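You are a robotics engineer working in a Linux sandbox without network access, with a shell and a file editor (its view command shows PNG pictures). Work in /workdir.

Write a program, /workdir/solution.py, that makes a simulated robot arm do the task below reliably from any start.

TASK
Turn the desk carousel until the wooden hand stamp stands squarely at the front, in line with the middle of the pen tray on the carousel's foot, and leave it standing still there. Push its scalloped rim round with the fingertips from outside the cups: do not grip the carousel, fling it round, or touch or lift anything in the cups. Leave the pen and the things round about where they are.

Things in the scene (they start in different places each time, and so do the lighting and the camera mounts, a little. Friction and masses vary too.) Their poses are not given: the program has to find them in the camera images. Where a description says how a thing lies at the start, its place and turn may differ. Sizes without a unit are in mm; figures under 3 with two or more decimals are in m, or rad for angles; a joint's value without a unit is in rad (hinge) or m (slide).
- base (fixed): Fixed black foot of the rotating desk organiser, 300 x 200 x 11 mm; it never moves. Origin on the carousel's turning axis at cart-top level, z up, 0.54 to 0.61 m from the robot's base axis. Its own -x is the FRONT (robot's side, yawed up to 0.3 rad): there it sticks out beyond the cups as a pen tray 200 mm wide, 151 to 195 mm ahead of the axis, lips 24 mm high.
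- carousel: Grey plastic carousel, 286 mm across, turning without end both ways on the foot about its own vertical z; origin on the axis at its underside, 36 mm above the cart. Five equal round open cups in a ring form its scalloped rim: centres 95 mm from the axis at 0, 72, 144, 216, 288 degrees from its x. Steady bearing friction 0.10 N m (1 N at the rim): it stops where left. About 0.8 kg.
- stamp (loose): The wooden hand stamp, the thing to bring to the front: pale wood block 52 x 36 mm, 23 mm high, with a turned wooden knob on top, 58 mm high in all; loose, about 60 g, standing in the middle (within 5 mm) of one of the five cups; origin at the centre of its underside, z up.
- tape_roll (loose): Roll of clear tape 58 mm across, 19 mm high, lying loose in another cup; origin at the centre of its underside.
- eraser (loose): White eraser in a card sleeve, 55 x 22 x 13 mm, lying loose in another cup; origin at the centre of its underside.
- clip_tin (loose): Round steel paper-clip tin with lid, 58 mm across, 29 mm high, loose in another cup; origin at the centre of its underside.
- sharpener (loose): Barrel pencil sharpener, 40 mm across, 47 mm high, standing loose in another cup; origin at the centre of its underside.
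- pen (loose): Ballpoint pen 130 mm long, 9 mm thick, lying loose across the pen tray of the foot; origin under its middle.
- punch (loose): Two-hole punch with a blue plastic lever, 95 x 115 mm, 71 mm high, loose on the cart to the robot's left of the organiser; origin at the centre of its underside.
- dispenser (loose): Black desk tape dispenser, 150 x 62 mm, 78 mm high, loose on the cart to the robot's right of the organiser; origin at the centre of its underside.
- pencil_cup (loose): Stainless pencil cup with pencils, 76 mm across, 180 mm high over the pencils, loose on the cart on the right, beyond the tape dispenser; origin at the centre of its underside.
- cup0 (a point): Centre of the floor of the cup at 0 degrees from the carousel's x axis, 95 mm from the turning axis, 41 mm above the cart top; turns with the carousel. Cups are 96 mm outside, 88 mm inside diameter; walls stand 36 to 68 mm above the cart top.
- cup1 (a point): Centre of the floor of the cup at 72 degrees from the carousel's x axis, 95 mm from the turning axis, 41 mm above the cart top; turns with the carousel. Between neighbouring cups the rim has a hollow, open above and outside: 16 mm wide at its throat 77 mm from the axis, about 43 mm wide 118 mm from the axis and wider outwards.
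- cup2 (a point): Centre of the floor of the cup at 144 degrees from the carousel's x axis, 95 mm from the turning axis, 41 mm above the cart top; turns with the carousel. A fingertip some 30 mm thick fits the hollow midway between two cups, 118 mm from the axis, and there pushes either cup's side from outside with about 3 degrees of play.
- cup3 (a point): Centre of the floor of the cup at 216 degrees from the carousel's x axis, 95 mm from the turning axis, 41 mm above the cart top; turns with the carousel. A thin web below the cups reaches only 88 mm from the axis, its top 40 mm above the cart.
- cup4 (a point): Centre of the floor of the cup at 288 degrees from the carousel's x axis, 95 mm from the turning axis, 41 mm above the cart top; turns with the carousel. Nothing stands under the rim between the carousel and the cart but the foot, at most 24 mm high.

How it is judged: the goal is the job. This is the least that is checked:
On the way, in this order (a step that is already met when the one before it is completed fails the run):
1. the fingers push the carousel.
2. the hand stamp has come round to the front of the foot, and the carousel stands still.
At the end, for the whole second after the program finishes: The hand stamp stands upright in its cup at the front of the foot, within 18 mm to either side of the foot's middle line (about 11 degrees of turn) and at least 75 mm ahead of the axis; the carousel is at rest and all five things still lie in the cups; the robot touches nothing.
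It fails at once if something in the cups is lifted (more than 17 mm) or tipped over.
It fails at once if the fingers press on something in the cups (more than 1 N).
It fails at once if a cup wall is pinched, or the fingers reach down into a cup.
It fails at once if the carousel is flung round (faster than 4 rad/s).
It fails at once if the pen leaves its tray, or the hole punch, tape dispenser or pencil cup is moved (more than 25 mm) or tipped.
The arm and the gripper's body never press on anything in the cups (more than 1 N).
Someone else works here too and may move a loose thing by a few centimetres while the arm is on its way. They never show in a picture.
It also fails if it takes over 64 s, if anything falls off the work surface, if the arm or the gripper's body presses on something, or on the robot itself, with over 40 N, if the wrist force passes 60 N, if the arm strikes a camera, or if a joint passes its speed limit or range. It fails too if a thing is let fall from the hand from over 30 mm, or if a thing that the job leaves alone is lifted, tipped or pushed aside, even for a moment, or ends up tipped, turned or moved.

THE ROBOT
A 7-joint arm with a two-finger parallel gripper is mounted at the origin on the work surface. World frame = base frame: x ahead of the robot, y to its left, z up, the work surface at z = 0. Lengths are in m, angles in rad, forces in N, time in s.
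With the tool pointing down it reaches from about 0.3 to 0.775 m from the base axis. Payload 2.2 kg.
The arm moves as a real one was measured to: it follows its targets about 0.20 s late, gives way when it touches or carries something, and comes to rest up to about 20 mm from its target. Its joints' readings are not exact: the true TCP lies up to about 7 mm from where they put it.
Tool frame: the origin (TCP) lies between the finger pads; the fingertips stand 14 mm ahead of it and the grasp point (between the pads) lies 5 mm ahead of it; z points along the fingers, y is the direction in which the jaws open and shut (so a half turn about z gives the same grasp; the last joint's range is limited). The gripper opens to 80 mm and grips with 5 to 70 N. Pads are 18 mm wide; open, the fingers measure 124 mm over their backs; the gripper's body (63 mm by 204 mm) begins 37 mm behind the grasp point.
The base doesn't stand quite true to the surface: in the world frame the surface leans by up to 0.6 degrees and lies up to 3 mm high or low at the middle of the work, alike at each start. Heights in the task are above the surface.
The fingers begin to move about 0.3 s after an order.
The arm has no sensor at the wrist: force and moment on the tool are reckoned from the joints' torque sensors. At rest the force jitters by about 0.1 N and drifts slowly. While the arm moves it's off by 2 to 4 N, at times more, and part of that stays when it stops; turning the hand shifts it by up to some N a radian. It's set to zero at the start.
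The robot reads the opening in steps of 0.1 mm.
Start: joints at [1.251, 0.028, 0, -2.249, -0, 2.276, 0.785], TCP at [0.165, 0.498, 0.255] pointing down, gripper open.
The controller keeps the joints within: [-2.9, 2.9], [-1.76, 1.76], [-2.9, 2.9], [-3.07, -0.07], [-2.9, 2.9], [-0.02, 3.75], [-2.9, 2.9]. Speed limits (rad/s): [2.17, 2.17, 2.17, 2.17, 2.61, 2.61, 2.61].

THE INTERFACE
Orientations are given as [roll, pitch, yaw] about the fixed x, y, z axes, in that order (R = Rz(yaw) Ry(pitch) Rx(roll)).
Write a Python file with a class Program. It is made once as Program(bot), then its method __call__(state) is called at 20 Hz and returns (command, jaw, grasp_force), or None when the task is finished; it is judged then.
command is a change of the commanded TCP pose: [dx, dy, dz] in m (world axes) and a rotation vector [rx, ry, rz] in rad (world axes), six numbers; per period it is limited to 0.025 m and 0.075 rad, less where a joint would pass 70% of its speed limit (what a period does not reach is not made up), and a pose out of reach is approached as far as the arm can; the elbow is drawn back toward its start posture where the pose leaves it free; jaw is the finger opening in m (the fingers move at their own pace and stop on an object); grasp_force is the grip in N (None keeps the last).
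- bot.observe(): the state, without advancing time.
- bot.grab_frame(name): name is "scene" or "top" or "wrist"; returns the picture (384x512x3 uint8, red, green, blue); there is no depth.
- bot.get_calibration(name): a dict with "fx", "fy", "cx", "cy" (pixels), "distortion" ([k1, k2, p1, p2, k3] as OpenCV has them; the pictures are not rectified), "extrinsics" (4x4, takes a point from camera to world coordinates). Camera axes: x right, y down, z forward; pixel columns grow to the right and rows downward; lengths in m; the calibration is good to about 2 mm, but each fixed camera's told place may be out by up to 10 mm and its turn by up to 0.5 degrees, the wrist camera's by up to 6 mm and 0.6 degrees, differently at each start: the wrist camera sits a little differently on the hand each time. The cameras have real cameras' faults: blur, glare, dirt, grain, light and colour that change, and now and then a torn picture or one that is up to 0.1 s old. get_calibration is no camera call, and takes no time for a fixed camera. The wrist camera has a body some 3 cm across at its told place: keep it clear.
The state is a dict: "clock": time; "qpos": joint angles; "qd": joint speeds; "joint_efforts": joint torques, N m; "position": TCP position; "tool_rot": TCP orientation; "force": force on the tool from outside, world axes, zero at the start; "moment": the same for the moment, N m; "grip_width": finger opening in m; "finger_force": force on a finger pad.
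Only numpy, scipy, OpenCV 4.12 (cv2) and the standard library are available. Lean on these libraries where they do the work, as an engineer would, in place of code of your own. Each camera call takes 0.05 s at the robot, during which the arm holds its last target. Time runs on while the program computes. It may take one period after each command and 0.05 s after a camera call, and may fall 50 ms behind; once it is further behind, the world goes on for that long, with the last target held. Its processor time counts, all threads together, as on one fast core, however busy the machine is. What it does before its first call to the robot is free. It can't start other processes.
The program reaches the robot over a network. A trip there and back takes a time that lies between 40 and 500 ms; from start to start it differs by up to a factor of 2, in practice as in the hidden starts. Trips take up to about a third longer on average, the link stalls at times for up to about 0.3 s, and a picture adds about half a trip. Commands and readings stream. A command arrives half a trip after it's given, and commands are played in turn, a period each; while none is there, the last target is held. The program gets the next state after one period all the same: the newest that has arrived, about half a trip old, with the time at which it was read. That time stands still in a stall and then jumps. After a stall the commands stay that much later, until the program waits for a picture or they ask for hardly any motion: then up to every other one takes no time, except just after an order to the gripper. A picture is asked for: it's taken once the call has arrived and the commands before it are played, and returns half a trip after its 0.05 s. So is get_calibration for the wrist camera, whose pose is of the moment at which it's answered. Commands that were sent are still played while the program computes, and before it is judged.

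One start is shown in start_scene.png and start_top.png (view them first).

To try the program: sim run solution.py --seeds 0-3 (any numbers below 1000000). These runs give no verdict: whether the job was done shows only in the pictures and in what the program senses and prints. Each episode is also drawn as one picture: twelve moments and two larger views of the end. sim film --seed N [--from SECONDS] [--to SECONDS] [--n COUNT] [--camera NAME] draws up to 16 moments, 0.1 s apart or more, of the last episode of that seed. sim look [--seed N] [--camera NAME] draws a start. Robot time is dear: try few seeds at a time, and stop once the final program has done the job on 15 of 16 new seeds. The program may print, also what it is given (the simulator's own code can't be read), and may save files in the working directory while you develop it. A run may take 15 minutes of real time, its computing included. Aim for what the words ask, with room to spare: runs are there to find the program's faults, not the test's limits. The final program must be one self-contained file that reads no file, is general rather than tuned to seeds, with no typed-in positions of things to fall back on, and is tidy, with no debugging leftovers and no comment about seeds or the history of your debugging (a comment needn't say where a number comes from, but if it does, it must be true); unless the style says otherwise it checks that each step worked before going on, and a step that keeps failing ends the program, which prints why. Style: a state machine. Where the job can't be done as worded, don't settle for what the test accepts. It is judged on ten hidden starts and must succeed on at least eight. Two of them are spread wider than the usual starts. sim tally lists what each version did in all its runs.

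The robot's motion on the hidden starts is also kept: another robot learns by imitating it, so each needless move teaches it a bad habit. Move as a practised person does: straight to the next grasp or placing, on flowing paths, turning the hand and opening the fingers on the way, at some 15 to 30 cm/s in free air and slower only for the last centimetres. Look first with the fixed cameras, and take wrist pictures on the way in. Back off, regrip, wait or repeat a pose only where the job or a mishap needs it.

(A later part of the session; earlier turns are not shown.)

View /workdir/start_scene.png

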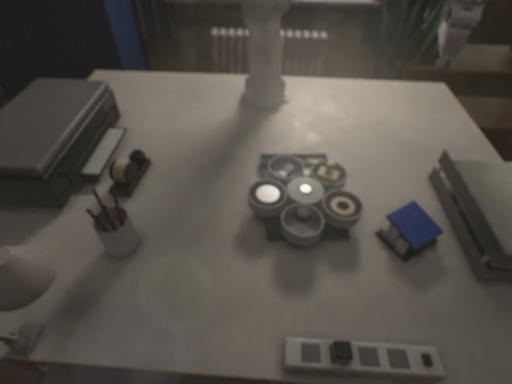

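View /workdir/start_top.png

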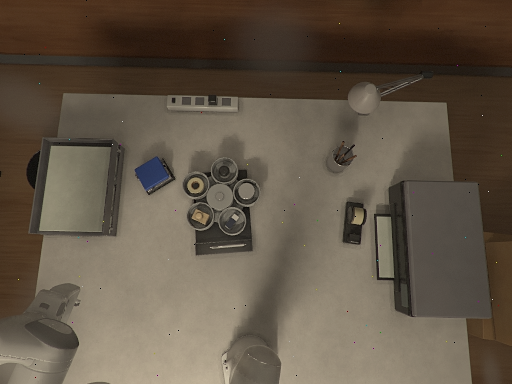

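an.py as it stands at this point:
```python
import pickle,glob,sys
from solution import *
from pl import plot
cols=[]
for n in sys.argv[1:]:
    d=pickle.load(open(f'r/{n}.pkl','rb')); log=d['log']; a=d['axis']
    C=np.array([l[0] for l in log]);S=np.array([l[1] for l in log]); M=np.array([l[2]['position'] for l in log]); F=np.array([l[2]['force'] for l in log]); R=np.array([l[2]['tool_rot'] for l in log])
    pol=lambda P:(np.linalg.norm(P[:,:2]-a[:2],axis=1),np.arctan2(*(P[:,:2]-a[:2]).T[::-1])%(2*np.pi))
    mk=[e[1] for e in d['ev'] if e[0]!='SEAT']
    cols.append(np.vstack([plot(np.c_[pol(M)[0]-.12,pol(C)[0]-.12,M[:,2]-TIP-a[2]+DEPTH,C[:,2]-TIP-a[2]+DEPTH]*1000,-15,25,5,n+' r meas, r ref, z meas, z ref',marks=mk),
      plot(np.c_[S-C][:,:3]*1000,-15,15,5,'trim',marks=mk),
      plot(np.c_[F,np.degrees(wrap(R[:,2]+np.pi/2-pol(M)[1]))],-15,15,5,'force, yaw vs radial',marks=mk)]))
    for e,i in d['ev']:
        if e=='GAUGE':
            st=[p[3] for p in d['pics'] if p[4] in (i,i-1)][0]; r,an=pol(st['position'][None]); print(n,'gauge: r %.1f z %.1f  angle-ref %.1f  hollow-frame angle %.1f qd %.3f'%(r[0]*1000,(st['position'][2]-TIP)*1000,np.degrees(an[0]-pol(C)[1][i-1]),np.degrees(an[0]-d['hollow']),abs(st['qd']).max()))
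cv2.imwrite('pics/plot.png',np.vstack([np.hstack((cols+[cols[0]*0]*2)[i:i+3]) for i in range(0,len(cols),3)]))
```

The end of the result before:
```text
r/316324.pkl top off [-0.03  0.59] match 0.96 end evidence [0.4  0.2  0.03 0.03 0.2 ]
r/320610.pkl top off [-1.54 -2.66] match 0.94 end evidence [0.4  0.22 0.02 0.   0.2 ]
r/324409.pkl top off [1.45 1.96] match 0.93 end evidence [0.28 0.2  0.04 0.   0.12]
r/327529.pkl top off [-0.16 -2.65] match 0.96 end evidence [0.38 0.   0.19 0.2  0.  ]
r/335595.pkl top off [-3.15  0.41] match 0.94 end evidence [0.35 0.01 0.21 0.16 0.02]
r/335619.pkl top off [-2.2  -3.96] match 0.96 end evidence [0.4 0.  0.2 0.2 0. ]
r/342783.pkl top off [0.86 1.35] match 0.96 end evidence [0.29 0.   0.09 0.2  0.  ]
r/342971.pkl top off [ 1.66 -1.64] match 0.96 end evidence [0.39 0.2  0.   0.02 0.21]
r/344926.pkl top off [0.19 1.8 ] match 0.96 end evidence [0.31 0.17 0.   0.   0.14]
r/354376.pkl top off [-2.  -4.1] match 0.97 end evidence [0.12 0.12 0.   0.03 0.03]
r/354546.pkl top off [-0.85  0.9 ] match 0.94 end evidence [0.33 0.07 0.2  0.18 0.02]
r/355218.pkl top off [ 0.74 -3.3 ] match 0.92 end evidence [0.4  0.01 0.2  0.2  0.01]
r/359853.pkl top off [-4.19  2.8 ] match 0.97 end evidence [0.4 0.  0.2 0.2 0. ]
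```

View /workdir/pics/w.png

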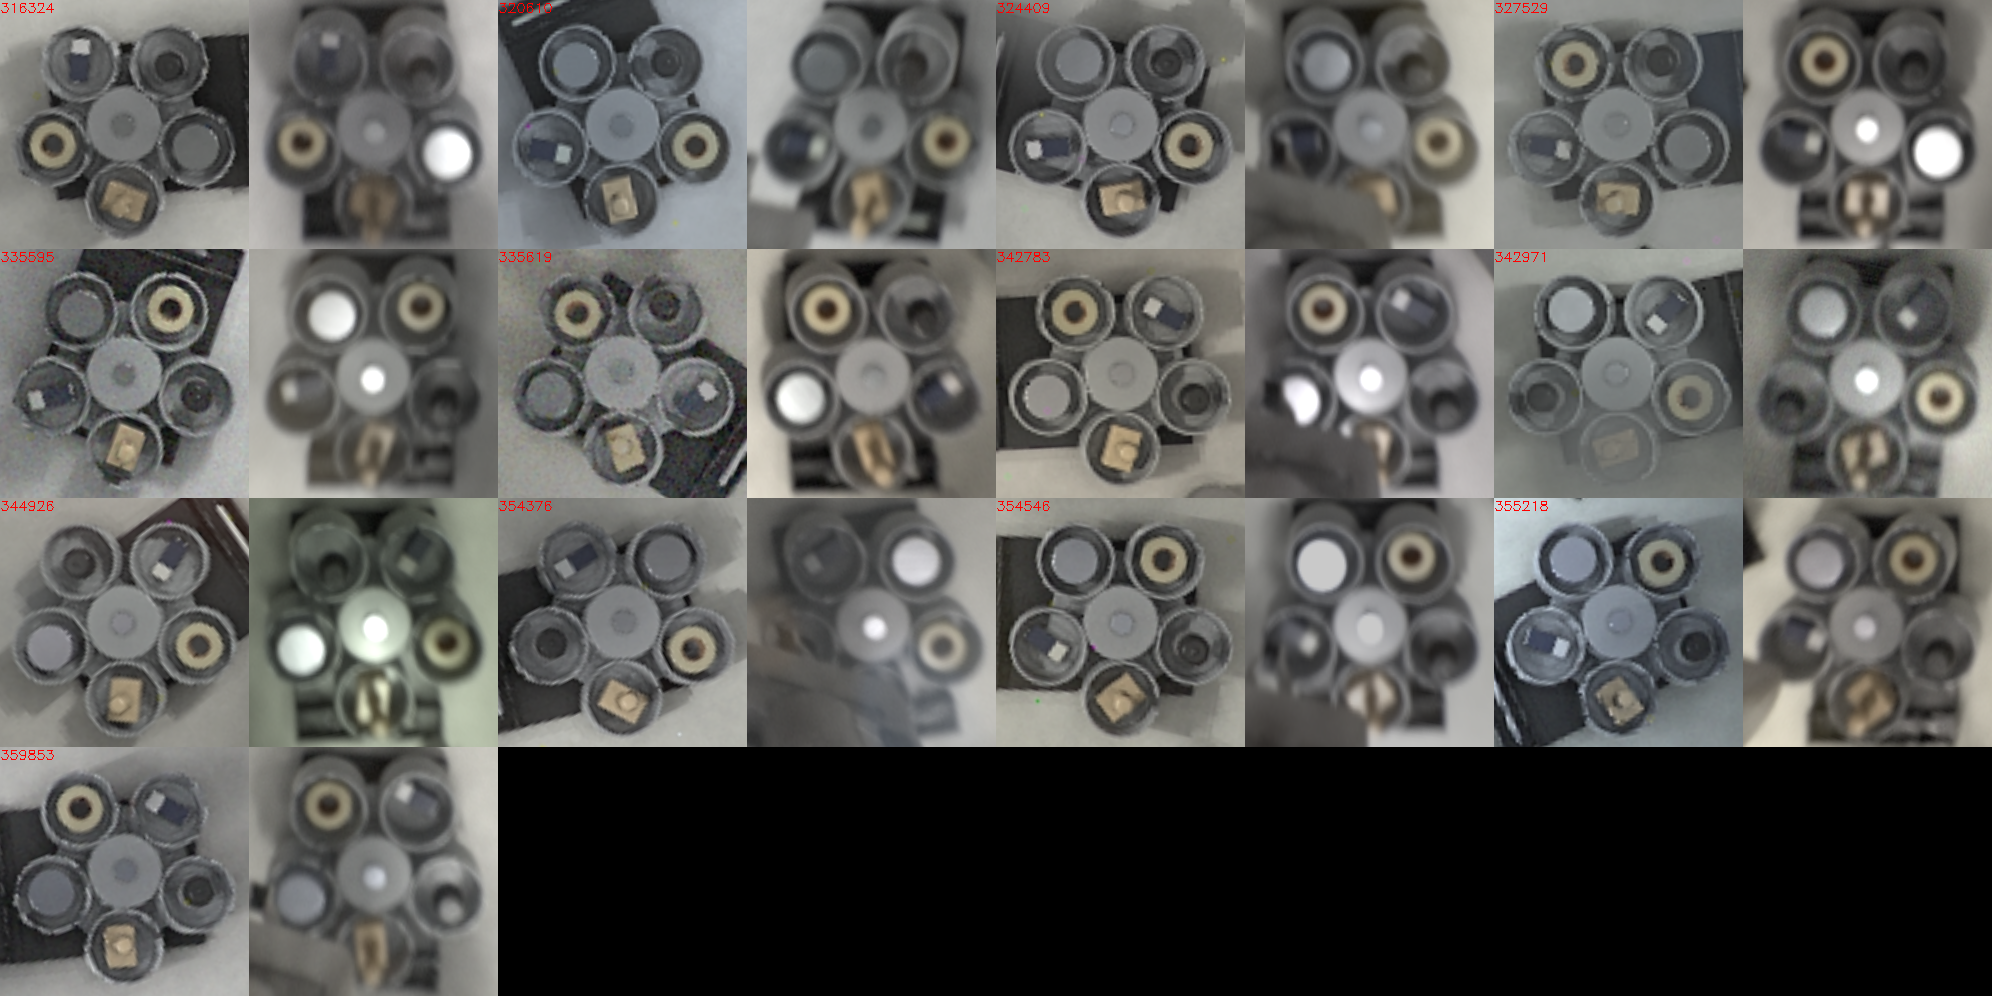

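```bash
cd /workdir; sed -n '1,55p;235,520p' solution.py; cat solution.py dbg.py > dev.py; cat >> dev.py <<'E'
_Q=Program
class Program(_Q):
    fired=False
    def __call__(s,st):
        if not s.fired and s.step is Step.GAUGE and len(s.queue)==22:
            s.fired=True; st=dict(st,force=st['force']+np.array([0,0,40.]))
        return super().__call__(st)
E
sim run dev.py --seeds 21-21; sim run dev.py --seeds 23-23
```

```text
"""Turn the desk carousel until the hand stamp stands at the front of its foot.

The fixed cameras find the carousel, the stamp and the pen tray; one wrist picture
pins down a hollow of the rim; the closed fingertips go down into that hollow and
sweep the carousel round in one stroke; the fixed cameras check the result.

Angles about the carousel's axis are world angles: the robot's side is near pi.
A hand pose is (x, y, z, yaw) of the TCP, with the tool pointing down.
"""
from collections import deque, namedtuple
from enum import Enum, auto

import cv2
import numpy as np
from scipy.ndimage import gaussian_filter1d
from scipy.optimize import least_squares
from scipy.spatial.transform import Rotation

PERIOD = 0.05

# The organiser.
PITCH = 2 * np.pi / 5
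RING_R = 0.095                    # axis to cup centre
RIM_R, RIM_Z = 0.046, 0.068       # middle of the top of a cup's wall
BLOCK_Z = 0.064                   # top of the stamp's block
TRAY_FRONT, TRAY_HALF, LIP_Z, PLATE_Z = 0.195, 0.100, 0.024, 0.011
SEARCH_MIDDLE, SEARCH_HALF = np.array([0.56, 0.0]), (0.12, 0.32)

# The hand. Its long side lies along the radius, so that it passes beside the stamp's knob.
TIP = 0.014                       # fingertips ahead of the TCP
TIP_CORNER = (0.006, 0.013)       # tool x and z of a fingertip's rounded corner
HOVER_R, PUSH_R = 0.118, 0.126
HOVER_Z, CLEAR_Z = 0.22, 0.16
DEPTH, SEATED_DEPTH = 0.017, 0.008    # fingertips below the rims: aimed for, and least
PLAY = np.radians(4.0)            # middle of a hollow to touching a cup
LAG = np.radians(1.2)             # the hand comes to rest this far short of its target
FRICTION_SAG = 0.005              # the hand rides low when drawn in, high when reaching out
FRICTION_TRAIL = 0.011            # and when drawn in it trails by this much
NO_AXES, HEIGHT_ONLY, ALL_AXES = (0, 0, 0), (0, 0, 1), (1, 1, 1)
GRIP = 10.0
BUMP_FORCE = 22.0

# Where the fingers may be on the rim: clear of the pencil cup at the back right,
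# within the last joint's range, and at the end out of the scene camera's way.
START_SECTOR = np.radians([20.0, 242.0])
END_SECTOR = np.radians([48.0, 242.0])

TURN_TOLERANCE = np.radians(3.0)
SIDE_TOLERANCE = 0.010
MIN_SUPPORT = {"top": 0.45, "scene": 0.3, "wrist": 0.2, "partly hidden": 0.2}
MAX_LOOKS, MAX_NUDGES, MAX_ROUNDS = 4, 3, 3


# ---------------------------------------------------------------- geometry

    for centre in cup_centres(fit.axis, fit.turn):
        grey = view.sample(view.colour, lift(centre + rim, RIM_Z)).mean(0)
        colour = view.sample(view.colour, lift(centre + patch, BLOCK_Z))
        red, _, blue = cv2.split(np.nan_to_num(colour / grey))
        warmth = np.clip((red - blue)[patch_r < 0.025].mean(), 0, 0.2)
        wood = red - 0.7 * blue
        wood[patch_r >= 0.04] = np.median(wood[(patch_r > 0.034) & (patch_r < 0.04)])
        match = np.max([cv2.matchTemplate(wood, block, cv2.TM_CCOEFF_NORMED) for block in blocks], 0)
        is_ring = cv2.matchTemplate(wood, ring, cv2.TM_CCOEFF_NORMED).max() > 0.87
        offset = np.average(shifts, (0, 1), np.exp(50 * (match - match.max())))
        rows.append((warmth, 0.0 if is_ring else warmth * match.max(), match.max(), offset))
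    return Cups(*map(np.array, zip(*rows)))


# ---------------------------------------------------------------- motion

def progress(cruise_time, ease_in, ease_out):
    """Share of a path covered after each period, with smooth speed ramps at both ends."""
    total = max(cruise_time + (ease_in + ease_out) / 2, 0.6)
    t = (np.arange(np.ceil(total / PERIOD)) + 0.5) * PERIOD
    speed = smooth(t / ease_in) * smooth((len(t) * PERIOD - t) / ease_out)
    return np.cumsum(speed) / speed.sum()


def smooth(share):
    share = np.clip(share, 0, 1)
    return share * share * (3 - 2 * share)


class Servo:
    """Turns wanted hand poses into commands, and trims out the arm's error across its path.

    Readings come late, so each is compared with the nearest point of the recent path
    and with the trim that was in force there.
    """

    def __init__(self, state):
        self.trimmed = NO_AXES
        self.rebase(state, np.pi / 2)

    def rebase(self, state, yaw_near):
        """Take the pose of the resting arm as the start of the next path."""
        yaw = yaw_near + wrap(state["tool_rot"][2] - yaw_near)
        self.pose = np.append(state["position"], yaw)
        self.sent = self.pose.copy()
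        self.trim = np.zeros(3)
        self.trail = 0.0
        self.recent = deque([(self.pose[:3], self.trim)] * 2, maxlen=26)

    def command(self, pose, state):
        change = np.clip(0.2 * (self.needed_trim(state) - self.trim), -0.001, 0.001)
        self.trim = np.clip(self.trim + change * self.trimmed, -0.025, 0.025)
        sag = 0.0
        if self.trimmed == HEIGHT_ONLY:
            outward = np.linalg.norm(pose[:2]) - np.linalg.norm(self.pose[:2])
            sag = FRICTION_SAG * np.tanh(-outward / PERIOD / 0.04)
            self.trail = np.clip(self.trail - 1.3 * outward, 0, FRICTION_TRAIL)
        self.recent.append((pose[:3], self.trim))
        friction = np.append(-self.trail * pose[:2] / np.linalg.norm(pose[:2]), sag)
        target = pose + np.append(self.trim + friction, 0)
        dx, dy, dz, turn = target - self.sent
        self.pose, self.sent = pose, target
        return np.array([dx, dy, dz, 0, 0, turn])

    def needed_trim(self, state):
        path, trims = map(np.array, zip(*self.recent))
        legs = np.diff(path, axis=0)
        shares = ((state["position"] - path[:-1]) * legs).sum(1) / ((legs ** 2).sum(1) + 1e-12)
        errors = path[:-1] + np.clip(shares, 0, 1)[:, None] * legs - state["position"]
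        nearest = np.linalg.norm(errors, axis=1).argmin()
        return trims[nearest] + errors[nearest]


def choose_stroke(axis, turn, goal, hand):
    """The hollow to use, as (its angle now, the turn to make), with the least travel."""
    shortest = wrap(goal - turn)
    options = []
    for sweep in (shortest, shortest - np.copysign(2 * np.pi, shortest)):
        # Hollows are counted from the stamp's cup in the direction of the turn. The one
        # just behind it is left out: pushing there brings the hand close to the knob.
        for count in range(4):
            end = (goal + np.copysign((count + 0.5) * PITCH, sweep)) % (2 * np.pi)
            start = end - sweep
            outside = sum(abs(angle - np.clip(angle, *sector))
                          for angle, sector in ((start, START_SECTOR), (end, END_SECTOR)))
            travel = np.linalg.norm(axis[:2] + HOVER_R * unit(start) - hand[:2]) + 2 * PUSH_R * abs(sweep)
            options.append((travel + 5 * outside + (0.05 if count == 0 else 0), start, sweep))
    return min(options)[1:]


# ---------------------------------------------------------------- the job

class Step(Enum):
    SURVEY = auto()
    APPROACH = auto()
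    SIGHT = auto()
    DESCEND = auto()
    SEAT = auto()
    PUSH = auto()
    GAUGE = auto()
    WITHDRAW = auto()
    VERIFY = auto()
    END = auto()


class Program:
    """State machine. Each step may queue hand poses, which are played before the next step."""

    def __init__(self, bot):
        cv2.setNumThreads(1)
        self.bot = bot
        self.handlers = {
            Step.SURVEY: self.survey, Step.APPROACH: self.approach, Step.SIGHT: self.sight,
            Step.DESCEND: self.descend, Step.SEAT: self.seat, Step.PUSH: self.push,
            Step.GAUGE: self.gauge, Step.WITHDRAW: self.withdraw, Step.VERIFY: self.verify,
        }
        self.step = Step.SURVEY
        self.queue = deque()
        self.state = self.servo = self.mount = None
        self.axes = {}                # the axis as each fixed camera sees it
        self.axis = None              # the axis as the hand finds it
        self.tape_cup = None          # the tape roll's cup, counted from the stamp's
        self.turn = self.goal = None  # angle of the stamp's cup: now, and wanted
        self.hollow = None            # angle of the hollow in use, less self.turn
        self.sweep = 0.0              # turn still to make
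        self.finger = None            # angle of the fingertips
        self.aim = 0.0                # correction to the stroke's end, from gauging
        self.free_force = None        # force reading in free air; set only while near the rim
        self.trouble = "the stamp is not at the front"
        self.rounds = self.sightings = self.waits = self.nudges = 0

    def __call__(self, state):
        self.state = state
        if self.free_force is not None and np.linalg.norm(state["force"] - self.free_force) > BUMP_FORCE:
            self.step = self.mishap("the hand bumped into something")
        while not self.queue:
            if self.step is Step.END:
                return None
            self.step = self.handlers[self.step]()
        return self.servo.command(self.queue.popleft(), self.state), 0.0, GRIP

    # Steps

    def survey(self):
        """Find the carousel, the foot's front and the stamp with the fixed cameras."""
        wrist = self.bot.get_calibration("wrist")
        self.state = self.bot.observe()
        told = dict(wrist, extrinsics=np.linalg.inv(tool_matrix(self.state)) @ wrist["extrinsics"])
        self.mount = true_mount(self.bot.grab_frame("wrist"), told, self.state["grip_width"])
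        self.servo = Servo(self.state)
        for _ in range(MAX_LOOKS):
            top = self.look("top")
            fit = find_carousel(top, SEARCH_MIDDLE, SEARCH_HALF)
            front = find_front(top, fit.axis)
            if fit.support < MIN_SUPPORT["top"] or front is None:
                continue
            cups = rate_cups(top, fit)
            warmth, likeness = cups.warmth, cups.stamp
            self.axes = {"top": fit.axis}
            scene = self.look("scene")
            second = find_carousel(scene, fit.axis, (0.04, 0.04), fit.turn, np.radians(6))
            if second.support >= MIN_SUPPORT["scene"]:
                self.axes = {"scene": second.axis, **self.axes}
                more = rate_cups(scene, second)
                warmth, likeness = warmth + more.warmth, likeness + more.stamp
            runner_up, cup = np.argsort(likeness)[-2:]
            if likeness[cup] < max(0.04, 2 * likeness[runner_up]):
                continue
            self.axis = np.mean(list(self.axes.values()), 0)
            self.turn = fit.turn + cup * PITCH
            self.tape_cup = 1 + np.roll(warmth, -cup)[1:].argmax()
            # The stamp itself, not the middle of its cup, is to end on the middle line.
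            off_centre = cups.offset[cup] @ unit(self.turn + np.pi / 2) if cups.match[cup] > 0.88 else 0.0
            self.goal = front - off_centre / RING_R
            return Step.APPROACH
        return self.stop("the carousel, its pen tray and the stamp could not all be made out")

    def approach(self):
        """Fly to a point above the chosen hollow, closing the fingers on the way."""
        if self.rounds == MAX_ROUNDS:
            return self.stop(f"{self.trouble} after {MAX_ROUNDS} tries")
        self.rounds += 1
        self.sightings = self.waits = self.nudges = 0
        self.aim = 0.0
        self.finger, self.sweep = choose_stroke(self.axis, self.turn, self.goal, self.servo.pose)
        self.turn = self.goal - self.sweep
        self.hollow = self.finger - self.turn
        self.fly(self.rim_pose(self.finger, HOVER_R, HOVER_Z))
        return Step.SIGHT

    def sight(self):
        """Find the carousel from the hand, which removes the fixed cameras' errors."""
        self.sightings += 1
        picture = self.bot.grab_frame("wrist")
        self.state = self.bot.observe()
        view = View(picture, dict(self.mount, extrinsics=tool_matrix(self.state) @ self.mount["extrinsics"]))
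        fit = find_carousel(view, self.axis, (0.03, 0.03), self.turn, np.radians(18), free=(0, 1, 2, 3))
        if fit.support >= MIN_SUPPORT["wrist"] and abs(fit.axis[2] - RIM_Z) < 0.02:
            # One picture gives height less surely than place, so lean toward the nominal one.
            self.axis = np.append(fit.axis[:2], RIM_Z + np.clip((fit.axis[2] - RIM_Z) / 2, -0.004, 0.004))
            self.turn, self.sweep = fit.turn, self.goal - fit.turn
            return Step.DESCEND
        if self.sightings > MAX_LOOKS:
            return self.stop("the wrist camera could not make out the cups")
        if self.sightings > 1:
            shift = 0.015 * self.sightings
            self.fly(self.rim_pose(self.finger, HOVER_R - shift, HOVER_Z + shift))
        return Step.SIGHT

    def descend(self):
        """Go down into the wide outer part of the hollow, lining up in the upper half."""
        self.servo.rebase(self.state, self.servo.pose[3])
        self.servo.trimmed = ALL_AXES
        self.free_force = self.state["force"]
        self.finger = self.turn + self.hollow
        start, end = self.servo.pose, self.rim_pose(self.finger, PUSH_R, self.push_height())
        for share in progress((start[2] - end[2]) / 0.2, 0.3, 0.9):
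            lined_up = smooth(share / 0.5)
            self.queue.append(start + (end - start) * [lined_up, lined_up, share, lined_up])
        return Step.SEAT

    def seat(self):
        """Push only once the readings show the fingertips below the rims."""
        if self.state["position"][2] - TIP < self.axis[2] - SEATED_DEPTH:
            return Step.PUSH
        self.waits += 1
        if self.waits * PERIOD > 1.6:
            return self.mishap("the fingertips did not get down into the hollow")
        self.hold(1)
        return Step.SEAT

    def push(self):
        """Sweep the fingertips round the axis, the hand turning with the carousel."""
        # Sideways trim would only press against the friction of the cup's wall.
        self.servo.trimmed = HEIGHT_ONLY
        start = self.finger
        self.finger = self.goal + self.hollow + np.copysign(PLAY + LAG, self.sweep) + self.aim
        arc = self.finger - start
        for share in progress(abs(arc) / 1.1, 0.6, 0.9):
            self.queue.append(self.rim_pose(start + share * arc, PUSH_R, self.push_height()))
        self.hold(4)
        self.turn = self.goal
        return Step.GAUGE

    def gauge(self):
        """With the fingertips still in the hollow, see whether the turn needs a nudge."""
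        fit = next((fit for _, fit in self.watch()), None)
        if fit is None:
            return Step.WITHDRAW
        error = self.goal - fit.turn
        if TURN_TOLERANCE < abs(error) < np.radians(20) and self.nudges < MAX_NUDGES:
            self.nudges += 1
            self.aim += error
            self.sweep = error
            return Step.PUSH
        return Step.WITHDRAW

    def withdraw(self):
        """Ease off the cup toward the middle of the hollow while rising clear."""
        self.rise(self.rim_pose(self.finger - np.copysign(PLAY + LAG, self.sweep), PUSH_R + 0.004, CLEAR_Z))
        return Step.VERIFY

    def verify(self):
        """With the hand clear, see where the stamp's cup really stands."""
        for _ in range(MAX_LOOKS):
            for view, fit in self.watch():
                # The hand may hide a cup or two, so the expected cup is taken for the
                # stamp's unless stamp and tape roll are plainly seen to stand otherwise.
                warmth = rate_cups(view, fit).warmth
                evidence = warmth + np.roll(warmth, -self.tape_cup)
                evidence[0] += 0.1
                self.turn = fit.turn + evidence.argmax() * PITCH
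                side = RING_R * abs(wrap(self.turn - self.goal))
                if side > SIDE_TOLERANCE:
                    return Step.APPROACH
                print(f"Done: the stamp stands at the front, about {1000 * side:.0f} mm off the middle line.")
                return Step.END
        return self.stop("the carousel could not be seen to check where the stamp stands")

    # Helpers

    def look(self, camera):
        view = View(self.bot.grab_frame(camera), self.bot.get_calibration(camera))
        self.state = self.bot.observe()
        return view

seed 21: ran (16.13 s, 0.07 s of it while the program computed)
  peaks (forces smoothed over 0.04 s; joint_speed as a share of its limit): {'wrist_N': 3.07, 'joint_speed': 0.39}
  printed:
       qd 0.001
       fit [618.3 -14.7  68. ] 25.6 q0.73
       cups [0.   0.   0.01 0.2  0.2 ] [0.   0.   0.   0.19 0.  ]
       fit [602.8 -24.3  68. ] 25.7 q0.59
       cups [0.   0.   0.   0.14 0.17] [0.  0.  0.  0.1 0. ]
    0.97 SURVEY turn 241.6 goal 165.5 finger 0.0 sweep 0.0
    0.97 APPROACH turn 241.6 goal 165.5 finger 133.6 sweep -76.1
       qd 0.116
       fit [614.3 -24.5  78.6] 241.0 q0.37
    4.08 SIGHT turn 241.0 goal 165.5 finger 133.6 sweep -75.5
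    4.08 DESCEND turn 241.0 goal 165.5 finger 133.0 sweep -75.5
    5.50 SEAT turn 241.0 goal 165.5 finger 133.0 sweep -75.5
    5.50 PUSH turn 165.5 goal 165.5 finger 52.3 sweep -75.5
    Backing off: the hand bumped into something.
       fit [602.8 -24.3  68. ] 202.1 q0.43
       cups [0.1  0.14 0.   0.   0.02] [0.07 0.   0.   0.   0.01]
    8.08 VERIFY turn 202.1 goal 165.5 finger 52.3 sweep -75.5
    8.08 APPROACH turn 202.1 goal 165.5 finger 94.1 sweep -36.6
       qd 0.035
       fit [614.8 -27.3  74.9] 201.4 q0.39
    9.53 SIGHT turn 201.4 goal 165.5 finger 94.1 sweep -35.9
    9.53 DESCEND turn 201.4 goal 165.5 finger 93.4 sweep -35.9
    11.18 SEAT turn 201.4 goal 165.5 finger 93.4 sweep -35.9
    11.18 PUSH turn 165.5 goal 165.5 finger 52.3 sweep -35.9
       fit [602.8 -24.3  68. ] 165.8 q0.33
    13.32 GAUGE turn 165.5 goal 165.5 finger 52.3 sweep -35.9
    13.32 WITHDRAW turn 165.5 goal 165.5 finger 52.3 sweep -35.9
       fit [602.8 -24.3  68. ] 165.6 q0.41
       cups [0.03 0.13 0.   0.   0.  ] [0.02 0.   0.   0.   0.  ]
    Done: the stamp stands at the front, about 0 mm off the middle line.
    14.77 VERIFY turn 165.6 goal 165.5 finger 52.3 sweep -35.9
    log 354376
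seed 21 drawn, picture: /workdir/pics/film_37_21.png
1 run
seed 23: ran (17.87 s, 0.15 s of it while the program computed)
  peaks (forces smoothed over 0.04 s; joint_speed as a share of its limit): {'wrist_N': 6.54, 'joint_speed': 0.5}
  printed:
       qd 0.002
       fit [605.4 -82.9  68. ] -19.2 q0.91
       cups [0.   0.2  0.2  0.   0.01] [0.   0.19 0.   0.   0.01]
       fit [600.2 -70.5  68. ] -19.1 q0.64
       cups [0.   0.2  0.19 0.   0.01] [0.   0.15 0.   0.   0.  ]
    0.92 SURVEY turn 52.8 goal 175.8 finger 0.0 sweep 0.0
    0.92 APPROACH turn 52.8 goal 175.8 finger 88.8 sweep 123.0
       qd 0.083
       fit [609.6 -80.   72.6] 52.0 q0.42
    4.32 SIGHT turn 52.0 goal 175.8 finger 88.8 sweep 123.8
    4.32 DESCEND turn 52.0 goal 175.8 finger 88.0 sweep 123.8
    5.82 SEAT turn 52.0 goal 175.8 finger 88.0 sweep 123.8
    5.82 PUSH turn 175.8 goal 175.8 finger 217.0 sweep 123.8
    Backing off: the hand bumped into something.
       fit [600.2 -70.5  68. ] 117.0 q0.61
       cups [0.2  0.13 0.   0.   0.  ] [0.15 0.   0.   0.   0.  ]
    9.28 VERIFY turn 117.0 goal 175.8 finger 217.0 sweep 123.8
    9.28 APPROACH turn 117.0 goal 175.8 finger 153.0 sweep 58.9
       qd 0.013
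       fit [610.7 -83.   73.2] 115.9 q0.41
    11.04 SIGHT turn 115.9 goal 175.8 finger 153.0 sweep 60.0
    11.04 DESCEND turn 115.9 goal 175.8 finger 151.9 sweep 60.0
    12.62 SEAT turn 115.9 goal 175.8 finger 151.9 sweep 60.0
    12.62 PUSH turn 175.8 goal 175.8 finger 217.0 sweep 60.0
       fit [600.2 -70.5  68. ] 176.4 q0.52
    15.04 GAUGE turn 175.8 goal 175.8 finger 217.0 sweep 60.0
    15.04 WITHDRAW turn 175.8 goal 175.8 finger 217.0 sweep 60.0
       fit [600.2 -70.5  68. ] 176.6 q0.60
       cups [0.12 0.13 0.   0.   0.  ] [0.08 0.09 0.   0.   0.  ]
    Done: the stamp stands at the front, about 1 mm off the middle line.
    16.43 VERIFY turn 176.6 goal 175.8 finger 217.0 sweep 60.0
    log 344926
seed 23 drawn, picture: /workdir/pics/film_38_23.png
1 run
```

```bash
cd /workdir; python3 - <<'E'
from solution import *
for psi in (-25,-17,0,17,25):
    R=[]
    for y in (-.2,0,.2):
      for phi in range(15,346,3):
        g=np.radians(180+psi); s,w=choose_stroke(np.array([.57,y,0]),g+np.radians(phi),g,np.array([.165,.5])); R.append(np.degrees([s,s+w,abs(w)]))
    print(psi,np.min(R,0).round(),np.max(R,0).round())
E
python3 -m pyflakes solution.py 2>&1 | head -3; sim run solution.py --seeds 1000-1007
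```

```text
-25 [20. 47. 15.] [233. 191. 186.]
-17 [22. 55. 15.] [241. 199. 186.]
0 [27. 72. 15.] [243. 216. 189.]
17 [29. 89. 15.] [245. 233. 204.]
25 [31. 97. 15.] [244. 241. 210.]
seed 1000: ran (12.61 s, 0.06 s of it while the program computed)
  peaks (forces smoothed over 0.04 s; joint_speed as a share of its limit): {'wrist_N': 4.08, 'joint_speed': 0.53}
  printed:
    Done: the stamp stands at the front, about 3 mm off the middle line.
seed 1001: ran (11.65 s, 0.08 s of it while the program computed)
  peaks (forces smoothed over 0.04 s; joint_speed as a share of its limit): {'wrist_N': 3.49, 'joint_speed': 0.51}
  printed:
    Done: the stamp stands at the front, about 3 mm off the middle line.
seed 1002: ran (12.07 s, 0.17 s of it while the program computed)
  peaks (forces smoothed over 0.04 s; joint_speed as a share of its limit): {'wrist_N': 4.74, 'joint_speed': 0.52}
  printed:
    Done: the stamp stands at the front, about 4 mm off the middle line.
seed 1003: ran (11.49 s, 0.05 s of it while the program computed)
  peaks (forces smoothed over 0.04 s; joint_speed as a share of its limit): {'wrist_N': 2.46, 'joint_speed': 0.45}
  printed:
    Done: the stamp stands at the front, about 1 mm off the middle line.
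seed 1004: ran (13.41 s)
  peaks (forces smoothed over 0.04 s; joint_speed as a share of its limit): {'wrist_N': 6.32, 'joint_speed': 0.52}
  printed:
    Done: the stamp stands at the front, about 3 mm off the middle line.
seed 1005: ran (11.02 s, 0.24 s of it while the program computed)
  peaks (forces smoothed over 0.04 s; joint_speed as a share of its limit): {'wrist_N': 2.23, 'joint_speed': 0.51}
  printed:
    Done: the stamp stands at the front, about 1 mm off the middle line.
seed 1006: ran (18.54 s, 0.15 s of it while the program computed)
  peaks (forces smoothed over 0.04 s; joint_speed as a share of its limit): {'wrist_N': 4.57, 'joint_speed': 0.54}
  printed:
    Done: the stamp stands at the front, about 9 mm off the middle line.
seed 1007: ran (12.54 s, 0.2 s of it while the program computed)
  peaks (forces smoothed over 0.04 s; joint_speed as a share of its limit): {'wrist_N': 5.72, 'joint_speed': 0.53}
  printed:
    Done: the stamp stands at the front, about 5 mm off the middle line.
seed 1000 drawn, picture: /workdir/pics/film_46_1000.png
seed 1001 drawn, picture: /workdir/pics/film_46_1001.png
seed 1002 drawn, picture: /workdir/pics/film_46_1002.png
seed 1003 drawn, picture: /workdir/pics/film_46_1003.png
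seed 1004 drawn, picture: /workdir/pics/film_46_1004.png
seed 1005 drawn, picture: /workdir/pics/film_46_1005.png
seed 1006 drawn, picture: /workdir/pics/film_46_1006.png
seed 1007 drawn, picture: /workdir/pics/film_46_1007.png
8 run
```

```bash
cd /workdir; cat solution.py dbg.py > dev.py; sim run dev.py --seeds 1006 | tee o.txt;  python3 an.py $(grep " log " o.txt | awk '{print $2}')
```

View /workdir/pics/film_46_1006.png

View /workdir/pics/plot.png

```text
seed 1006: ran (18.54 s, 0.12 s of it while the program computed)
  peaks (forces smoothed over 0.04 s; joint_speed as a share of its limit): {'wrist_N': 4.55, 'joint_speed': 0.54}
  printed:
       qd 0.002
       fit [606.2 -73.   68. ] -12.8 q0.79
       cups [0.2  0.   0.02 0.2  0.  ] [0.19 0.   0.01 0.   0.  ]
       fit [600.9 -64.3  68. ] -13.3 q0.59
       cups [0.2  0.   0.   0.13 0.  ] [0.15 0.   0.   0.   0.  ]
    1.26 SURVEY turn -12.8 goal 194.4 finger 0.0 sweep 0.0
    1.26 APPROACH turn 347.2 goal 194.4 finger 239.2 sweep -152.8
       qd 0.118
       fit [611.9 -80.5  71.5] 345.9 q0.49
    5.25 SIGHT turn 345.9 goal 194.4 finger 239.2 sweep -151.5
    5.25 DESCEND turn 345.9 goal 194.4 finger 237.9 sweep -151.5
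    6.85 SEAT turn 345.9 goal 194.4 finger 237.9 sweep -151.5
    6.85 PUSH turn 194.4 goal 194.4 finger 81.2 sweep -151.5
       fit [600.9 -64.3  68. ] 191.4 q0.46
    10.71 GAUGE turn 194.4 goal 194.4 finger 81.2 sweep 3.0
    10.71 PUSH turn 194.4 goal 194.4 finger 94.6 sweep 3.0
       fit [600.9 -64.3  68. ] 197.6 q0.43
    12.28 GAUGE turn 194.4 goal 194.4 finger 94.6 sweep -3.3
    12.28 PUSH turn 194.4 goal 194.4 finger 80.9 sweep -3.3
       fit [600.9 -64.3  68. ] 189.6 q0.43
    14.04 GAUGE turn 194.4 goal 194.4 finger 80.9 sweep 4.7
    14.04 PUSH turn 194.4 goal 194.4 finger 96.0 sweep 4.7
       fit [600.9 -64.3  68. ] 199.2 q0.41
    15.63 GAUGE turn 194.4 goal 194.4 finger 96.0 sweep 4.7
    15.63 WITHDRAW turn 194.4 goal 194.4 finger 96.0 sweep 4.7
       fit [600.9 -64.3  68. ] 199.5 q0.54
       cups [0.12 0.   0.   0.2  0.  ] [0.09 0.   0.   0.   0.  ]
    Done: the stamp stands at the front, about 9 mm off the middle line.
    17.14 VERIFY turn 199.5 goal 194.4 finger 96.0 sweep 4.7
    log 341441
seed 1006 drawn, picture: /workdir/pics/film_47_1006.png
1 run
341441 gauge: r 126.1 z 53.8  angle-ref -1.4  hollow-frame angle 187.7 qd 0.082
341441 gauge: r 122.0 z 50.6  angle-ref -0.7  hollow-frame angle 201.9 qd 0.041
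341441 gauge: r 122.8 z 56.3  angle-ref -1.1  hollow-frame angle 187.8 qd 0.032
341441 gauge: r 122.9 z 50.1  angle-ref -0.6  hollow-frame angle 203.4 qd 0.010
```

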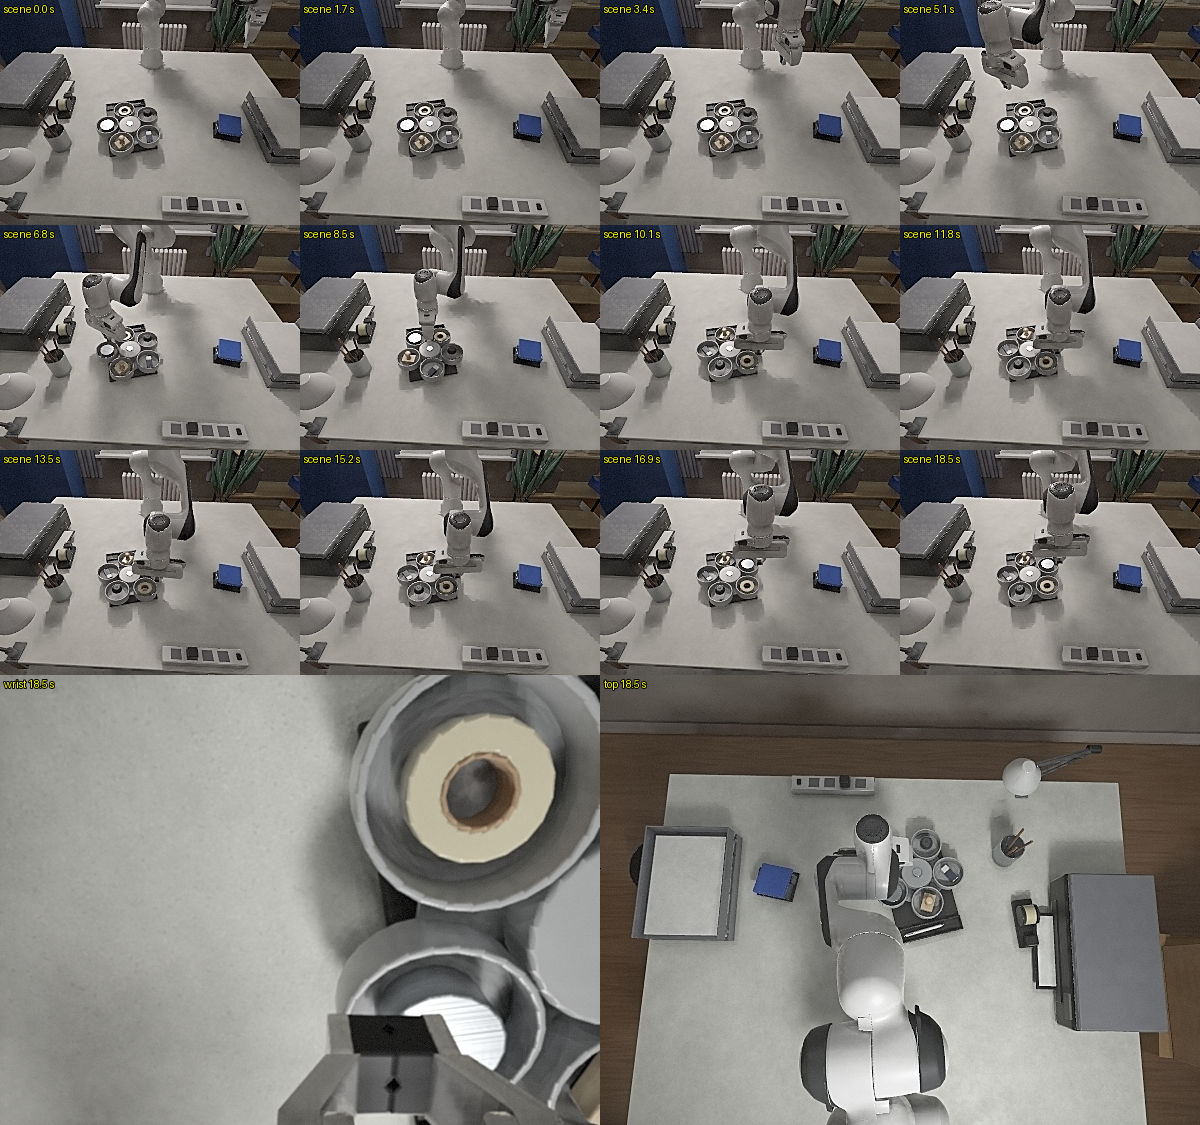

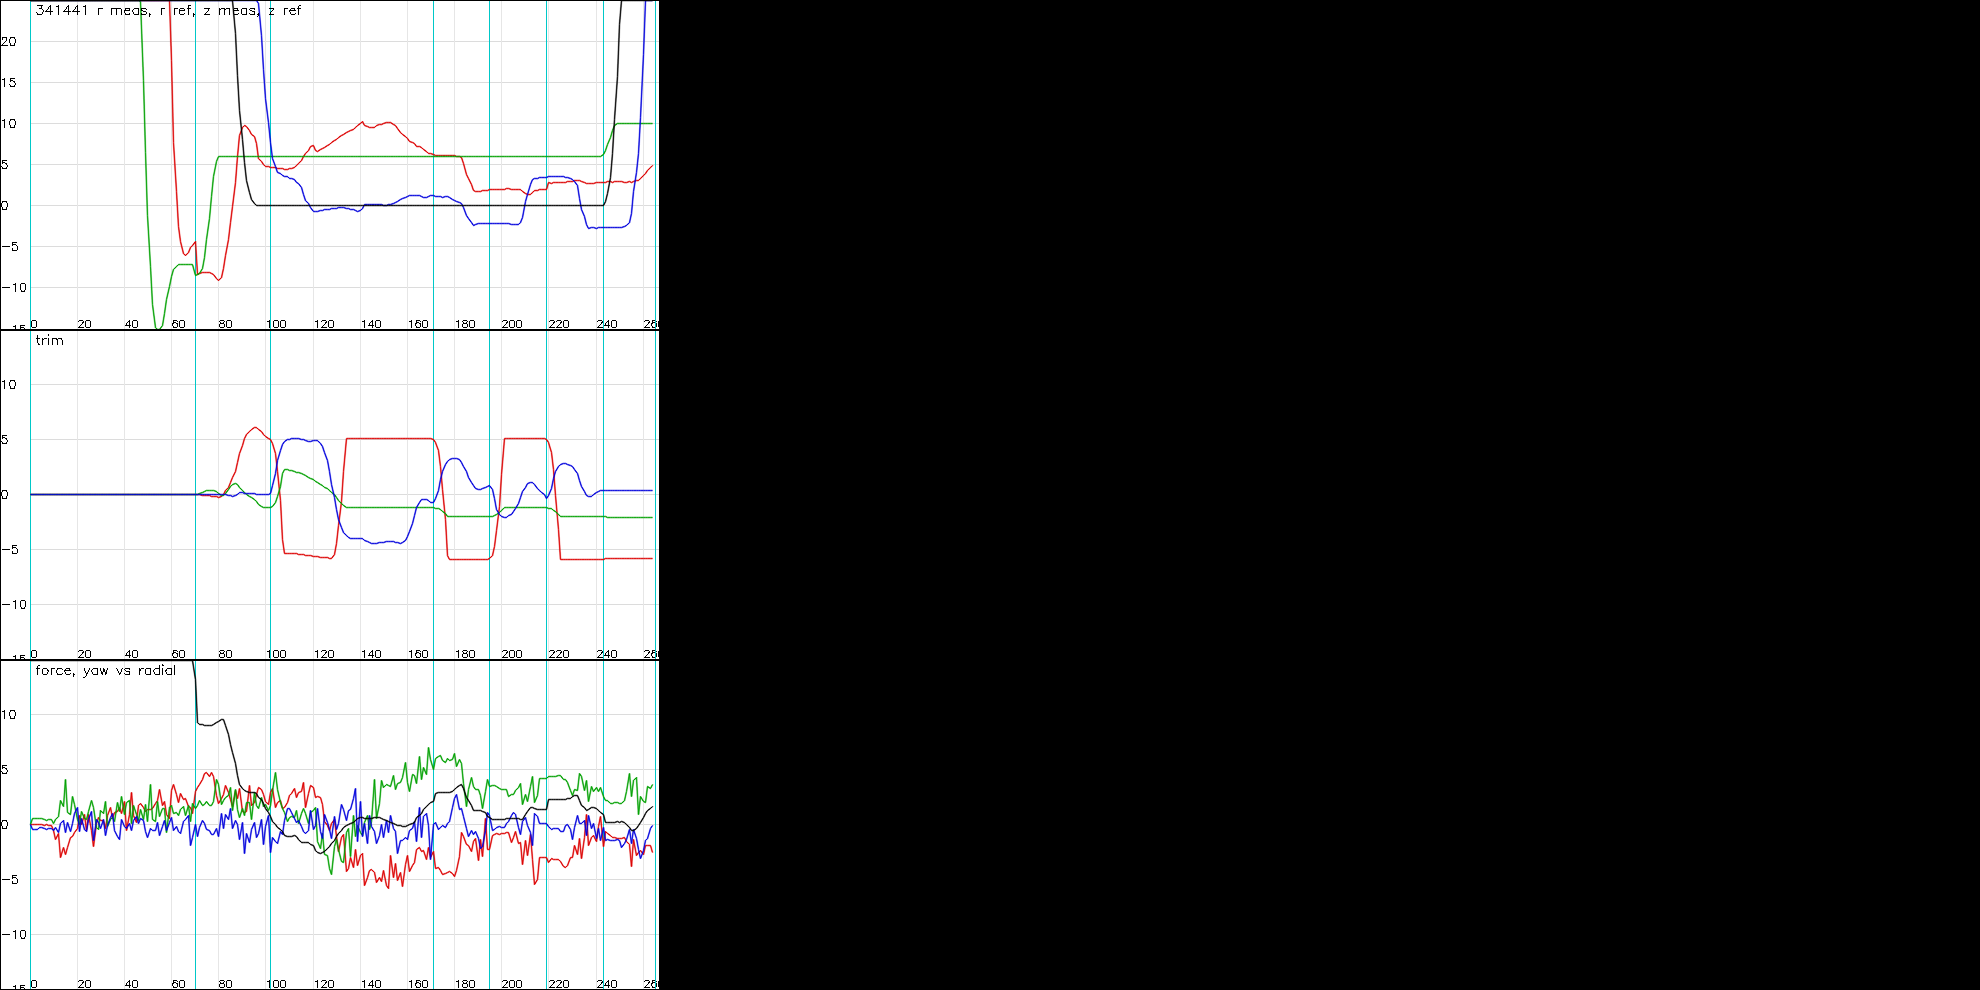

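```bash
cd /workdir; python3 - <<'E'
s=open('solution.py').read()
def rep(a,b):
    global s
    assert s.count(a)==1,a
    s=s.replace(a,b)
rep('''PLAY = np.radians(4.0)            # middle of a hollow to touching a cup
LAG = np.radians(1.2)             # the hand comes to rest this far short of its target
''','''LEAD = np.radians(5.0)            # the hand's target runs this far ahead of a hollow's middle
SLACK = np.radians(6.0)           # free travel from one cup to the other, taken on the low side
''')
rep("TURN_TOLERANCE = np.radians(3.0)","TURN_TOLERANCE = np.radians(3.5)")
rep('''        self.sweep = 0.0              # turn still to make
        self.finger = None            # angle of the fingertips
        self.aim = 0.0                # correction to the stroke's end, from gauging
''','''        self.finger = None            # angle of the fingertips
        self.arc = 0.0                # how far they travel round in the stroke
''')
rep('''        self.aim = 0.0
        self.finger, self.sweep = choose_stroke(self.axis, self.turn, self.goal, self.servo.pose)
        self.turn = self.goal - self.sweep
''','''        self.finger, sweep = choose_stroke(self.axis, self.turn, self.goal, self.servo.pose)
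        self.turn = self.goal - sweep
''')
rep('''            self.turn, self.sweep = fit.turn, self.goal - fit.turn
''','''            self.turn = fit.turn
            self.arc = self.goal - self.turn + np.copysign(LEAD, self.goal - self.turn)
''')
rep('''        start = self.finger
        self.finger = self.goal + self.hollow + np.copysign(PLAY + LAG, self.sweep) + self.aim
        arc = self.finger - start
        for share in progress(abs(arc) / 1.1, 0.6, 0.9):
            self.queue.append(self.rim_pose(start + share * arc, PUSH_R, self.push_height()))
        self.hold(4)
''','''        for share in progress(abs(self.arc) / 1.1, 0.6, 0.9):
            self.queue.append(self.rim_pose(self.finger + share * self.arc, PUSH_R, self.push_height()))
        self.hold(4)
        self.finger += self.arc
''')
rep('''            self.aim += error
            self.sweep = error
''','''            self.arc = error if error * self.arc > 0 else error + np.copysign(SLACK, error)
''')
rep("np.copysign(PLAY + LAG, self.sweep), PUSH_R + 0.004","np.copysign(LEAD, self.arc), PUSH_R + 0.004")
rep('''                if side > SIDE_TOLERANCE:
''','''                if side > SIDE_TOLERANCE:
''')
open('solution.py','w').write(s)
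E
sed -i 's/s.sweep/s.arc/' dbg.py; grep -n "PLAY\|LAG\|self.sweep\|self.aim" solution.py; cat solution.py dbg.py > dev.py; cat >> dev.py <<'E'
LEAD=np.radians(7.0)
E
sim run dev.py --seeds 1006 | grep -vE "cups|qd"
```

```text
seed 1006: ran (15.38 s, 0.12 s of it while the program computed)
  peaks (forces smoothed over 0.04 s; joint_speed as a share of its limit): {'wrist_N': 4.44, 'joint_speed': 0.54}
  printed:
       fit [606.2 -73.   68. ] -12.8 q0.79
       fit [600.9 -64.3  68. ] -13.3 q0.59
    1.26 SURVEY turn -12.8 goal 194.4 finger 0.0 sweep 0.0
    1.26 APPROACH turn 347.2 goal 194.4 finger 239.2 sweep 0.0
       fit [611.9 -80.5  71.5] 345.9 q0.49
    5.25 SIGHT turn 345.9 goal 194.4 finger 239.2 sweep -158.5
    5.25 DESCEND turn 345.9 goal 194.4 finger 237.9 sweep -158.5
    6.84 SEAT turn 345.9 goal 194.4 finger 237.9 sweep -158.5
    6.84 PUSH turn 194.4 goal 194.4 finger 79.4 sweep -158.5
       fit [600.9 -64.3  68. ] 189.3 q0.42
    10.75 GAUGE turn 194.4 goal 194.4 finger 79.4 sweep 11.0
    10.75 PUSH turn 194.4 goal 194.4 finger 90.4 sweep 11.0
       fit [600.9 -64.3  68. ] 193.2 q0.47
    12.27 GAUGE turn 194.4 goal 194.4 finger 90.4 sweep 11.0
    12.27 WITHDRAW turn 194.4 goal 194.4 finger 90.4 sweep 11.0
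       fit [600.9 -64.3  68. ] 193.5 q0.52
    Done: the stamp stands at the front, about 1 mm off the middle line.
    13.92 VERIFY turn 193.5 goal 194.4 finger 90.4 sweep 11.0
    log 341441
seed 1006 drawn, picture: /workdir/pics/film_48_1006.png
1 run
```

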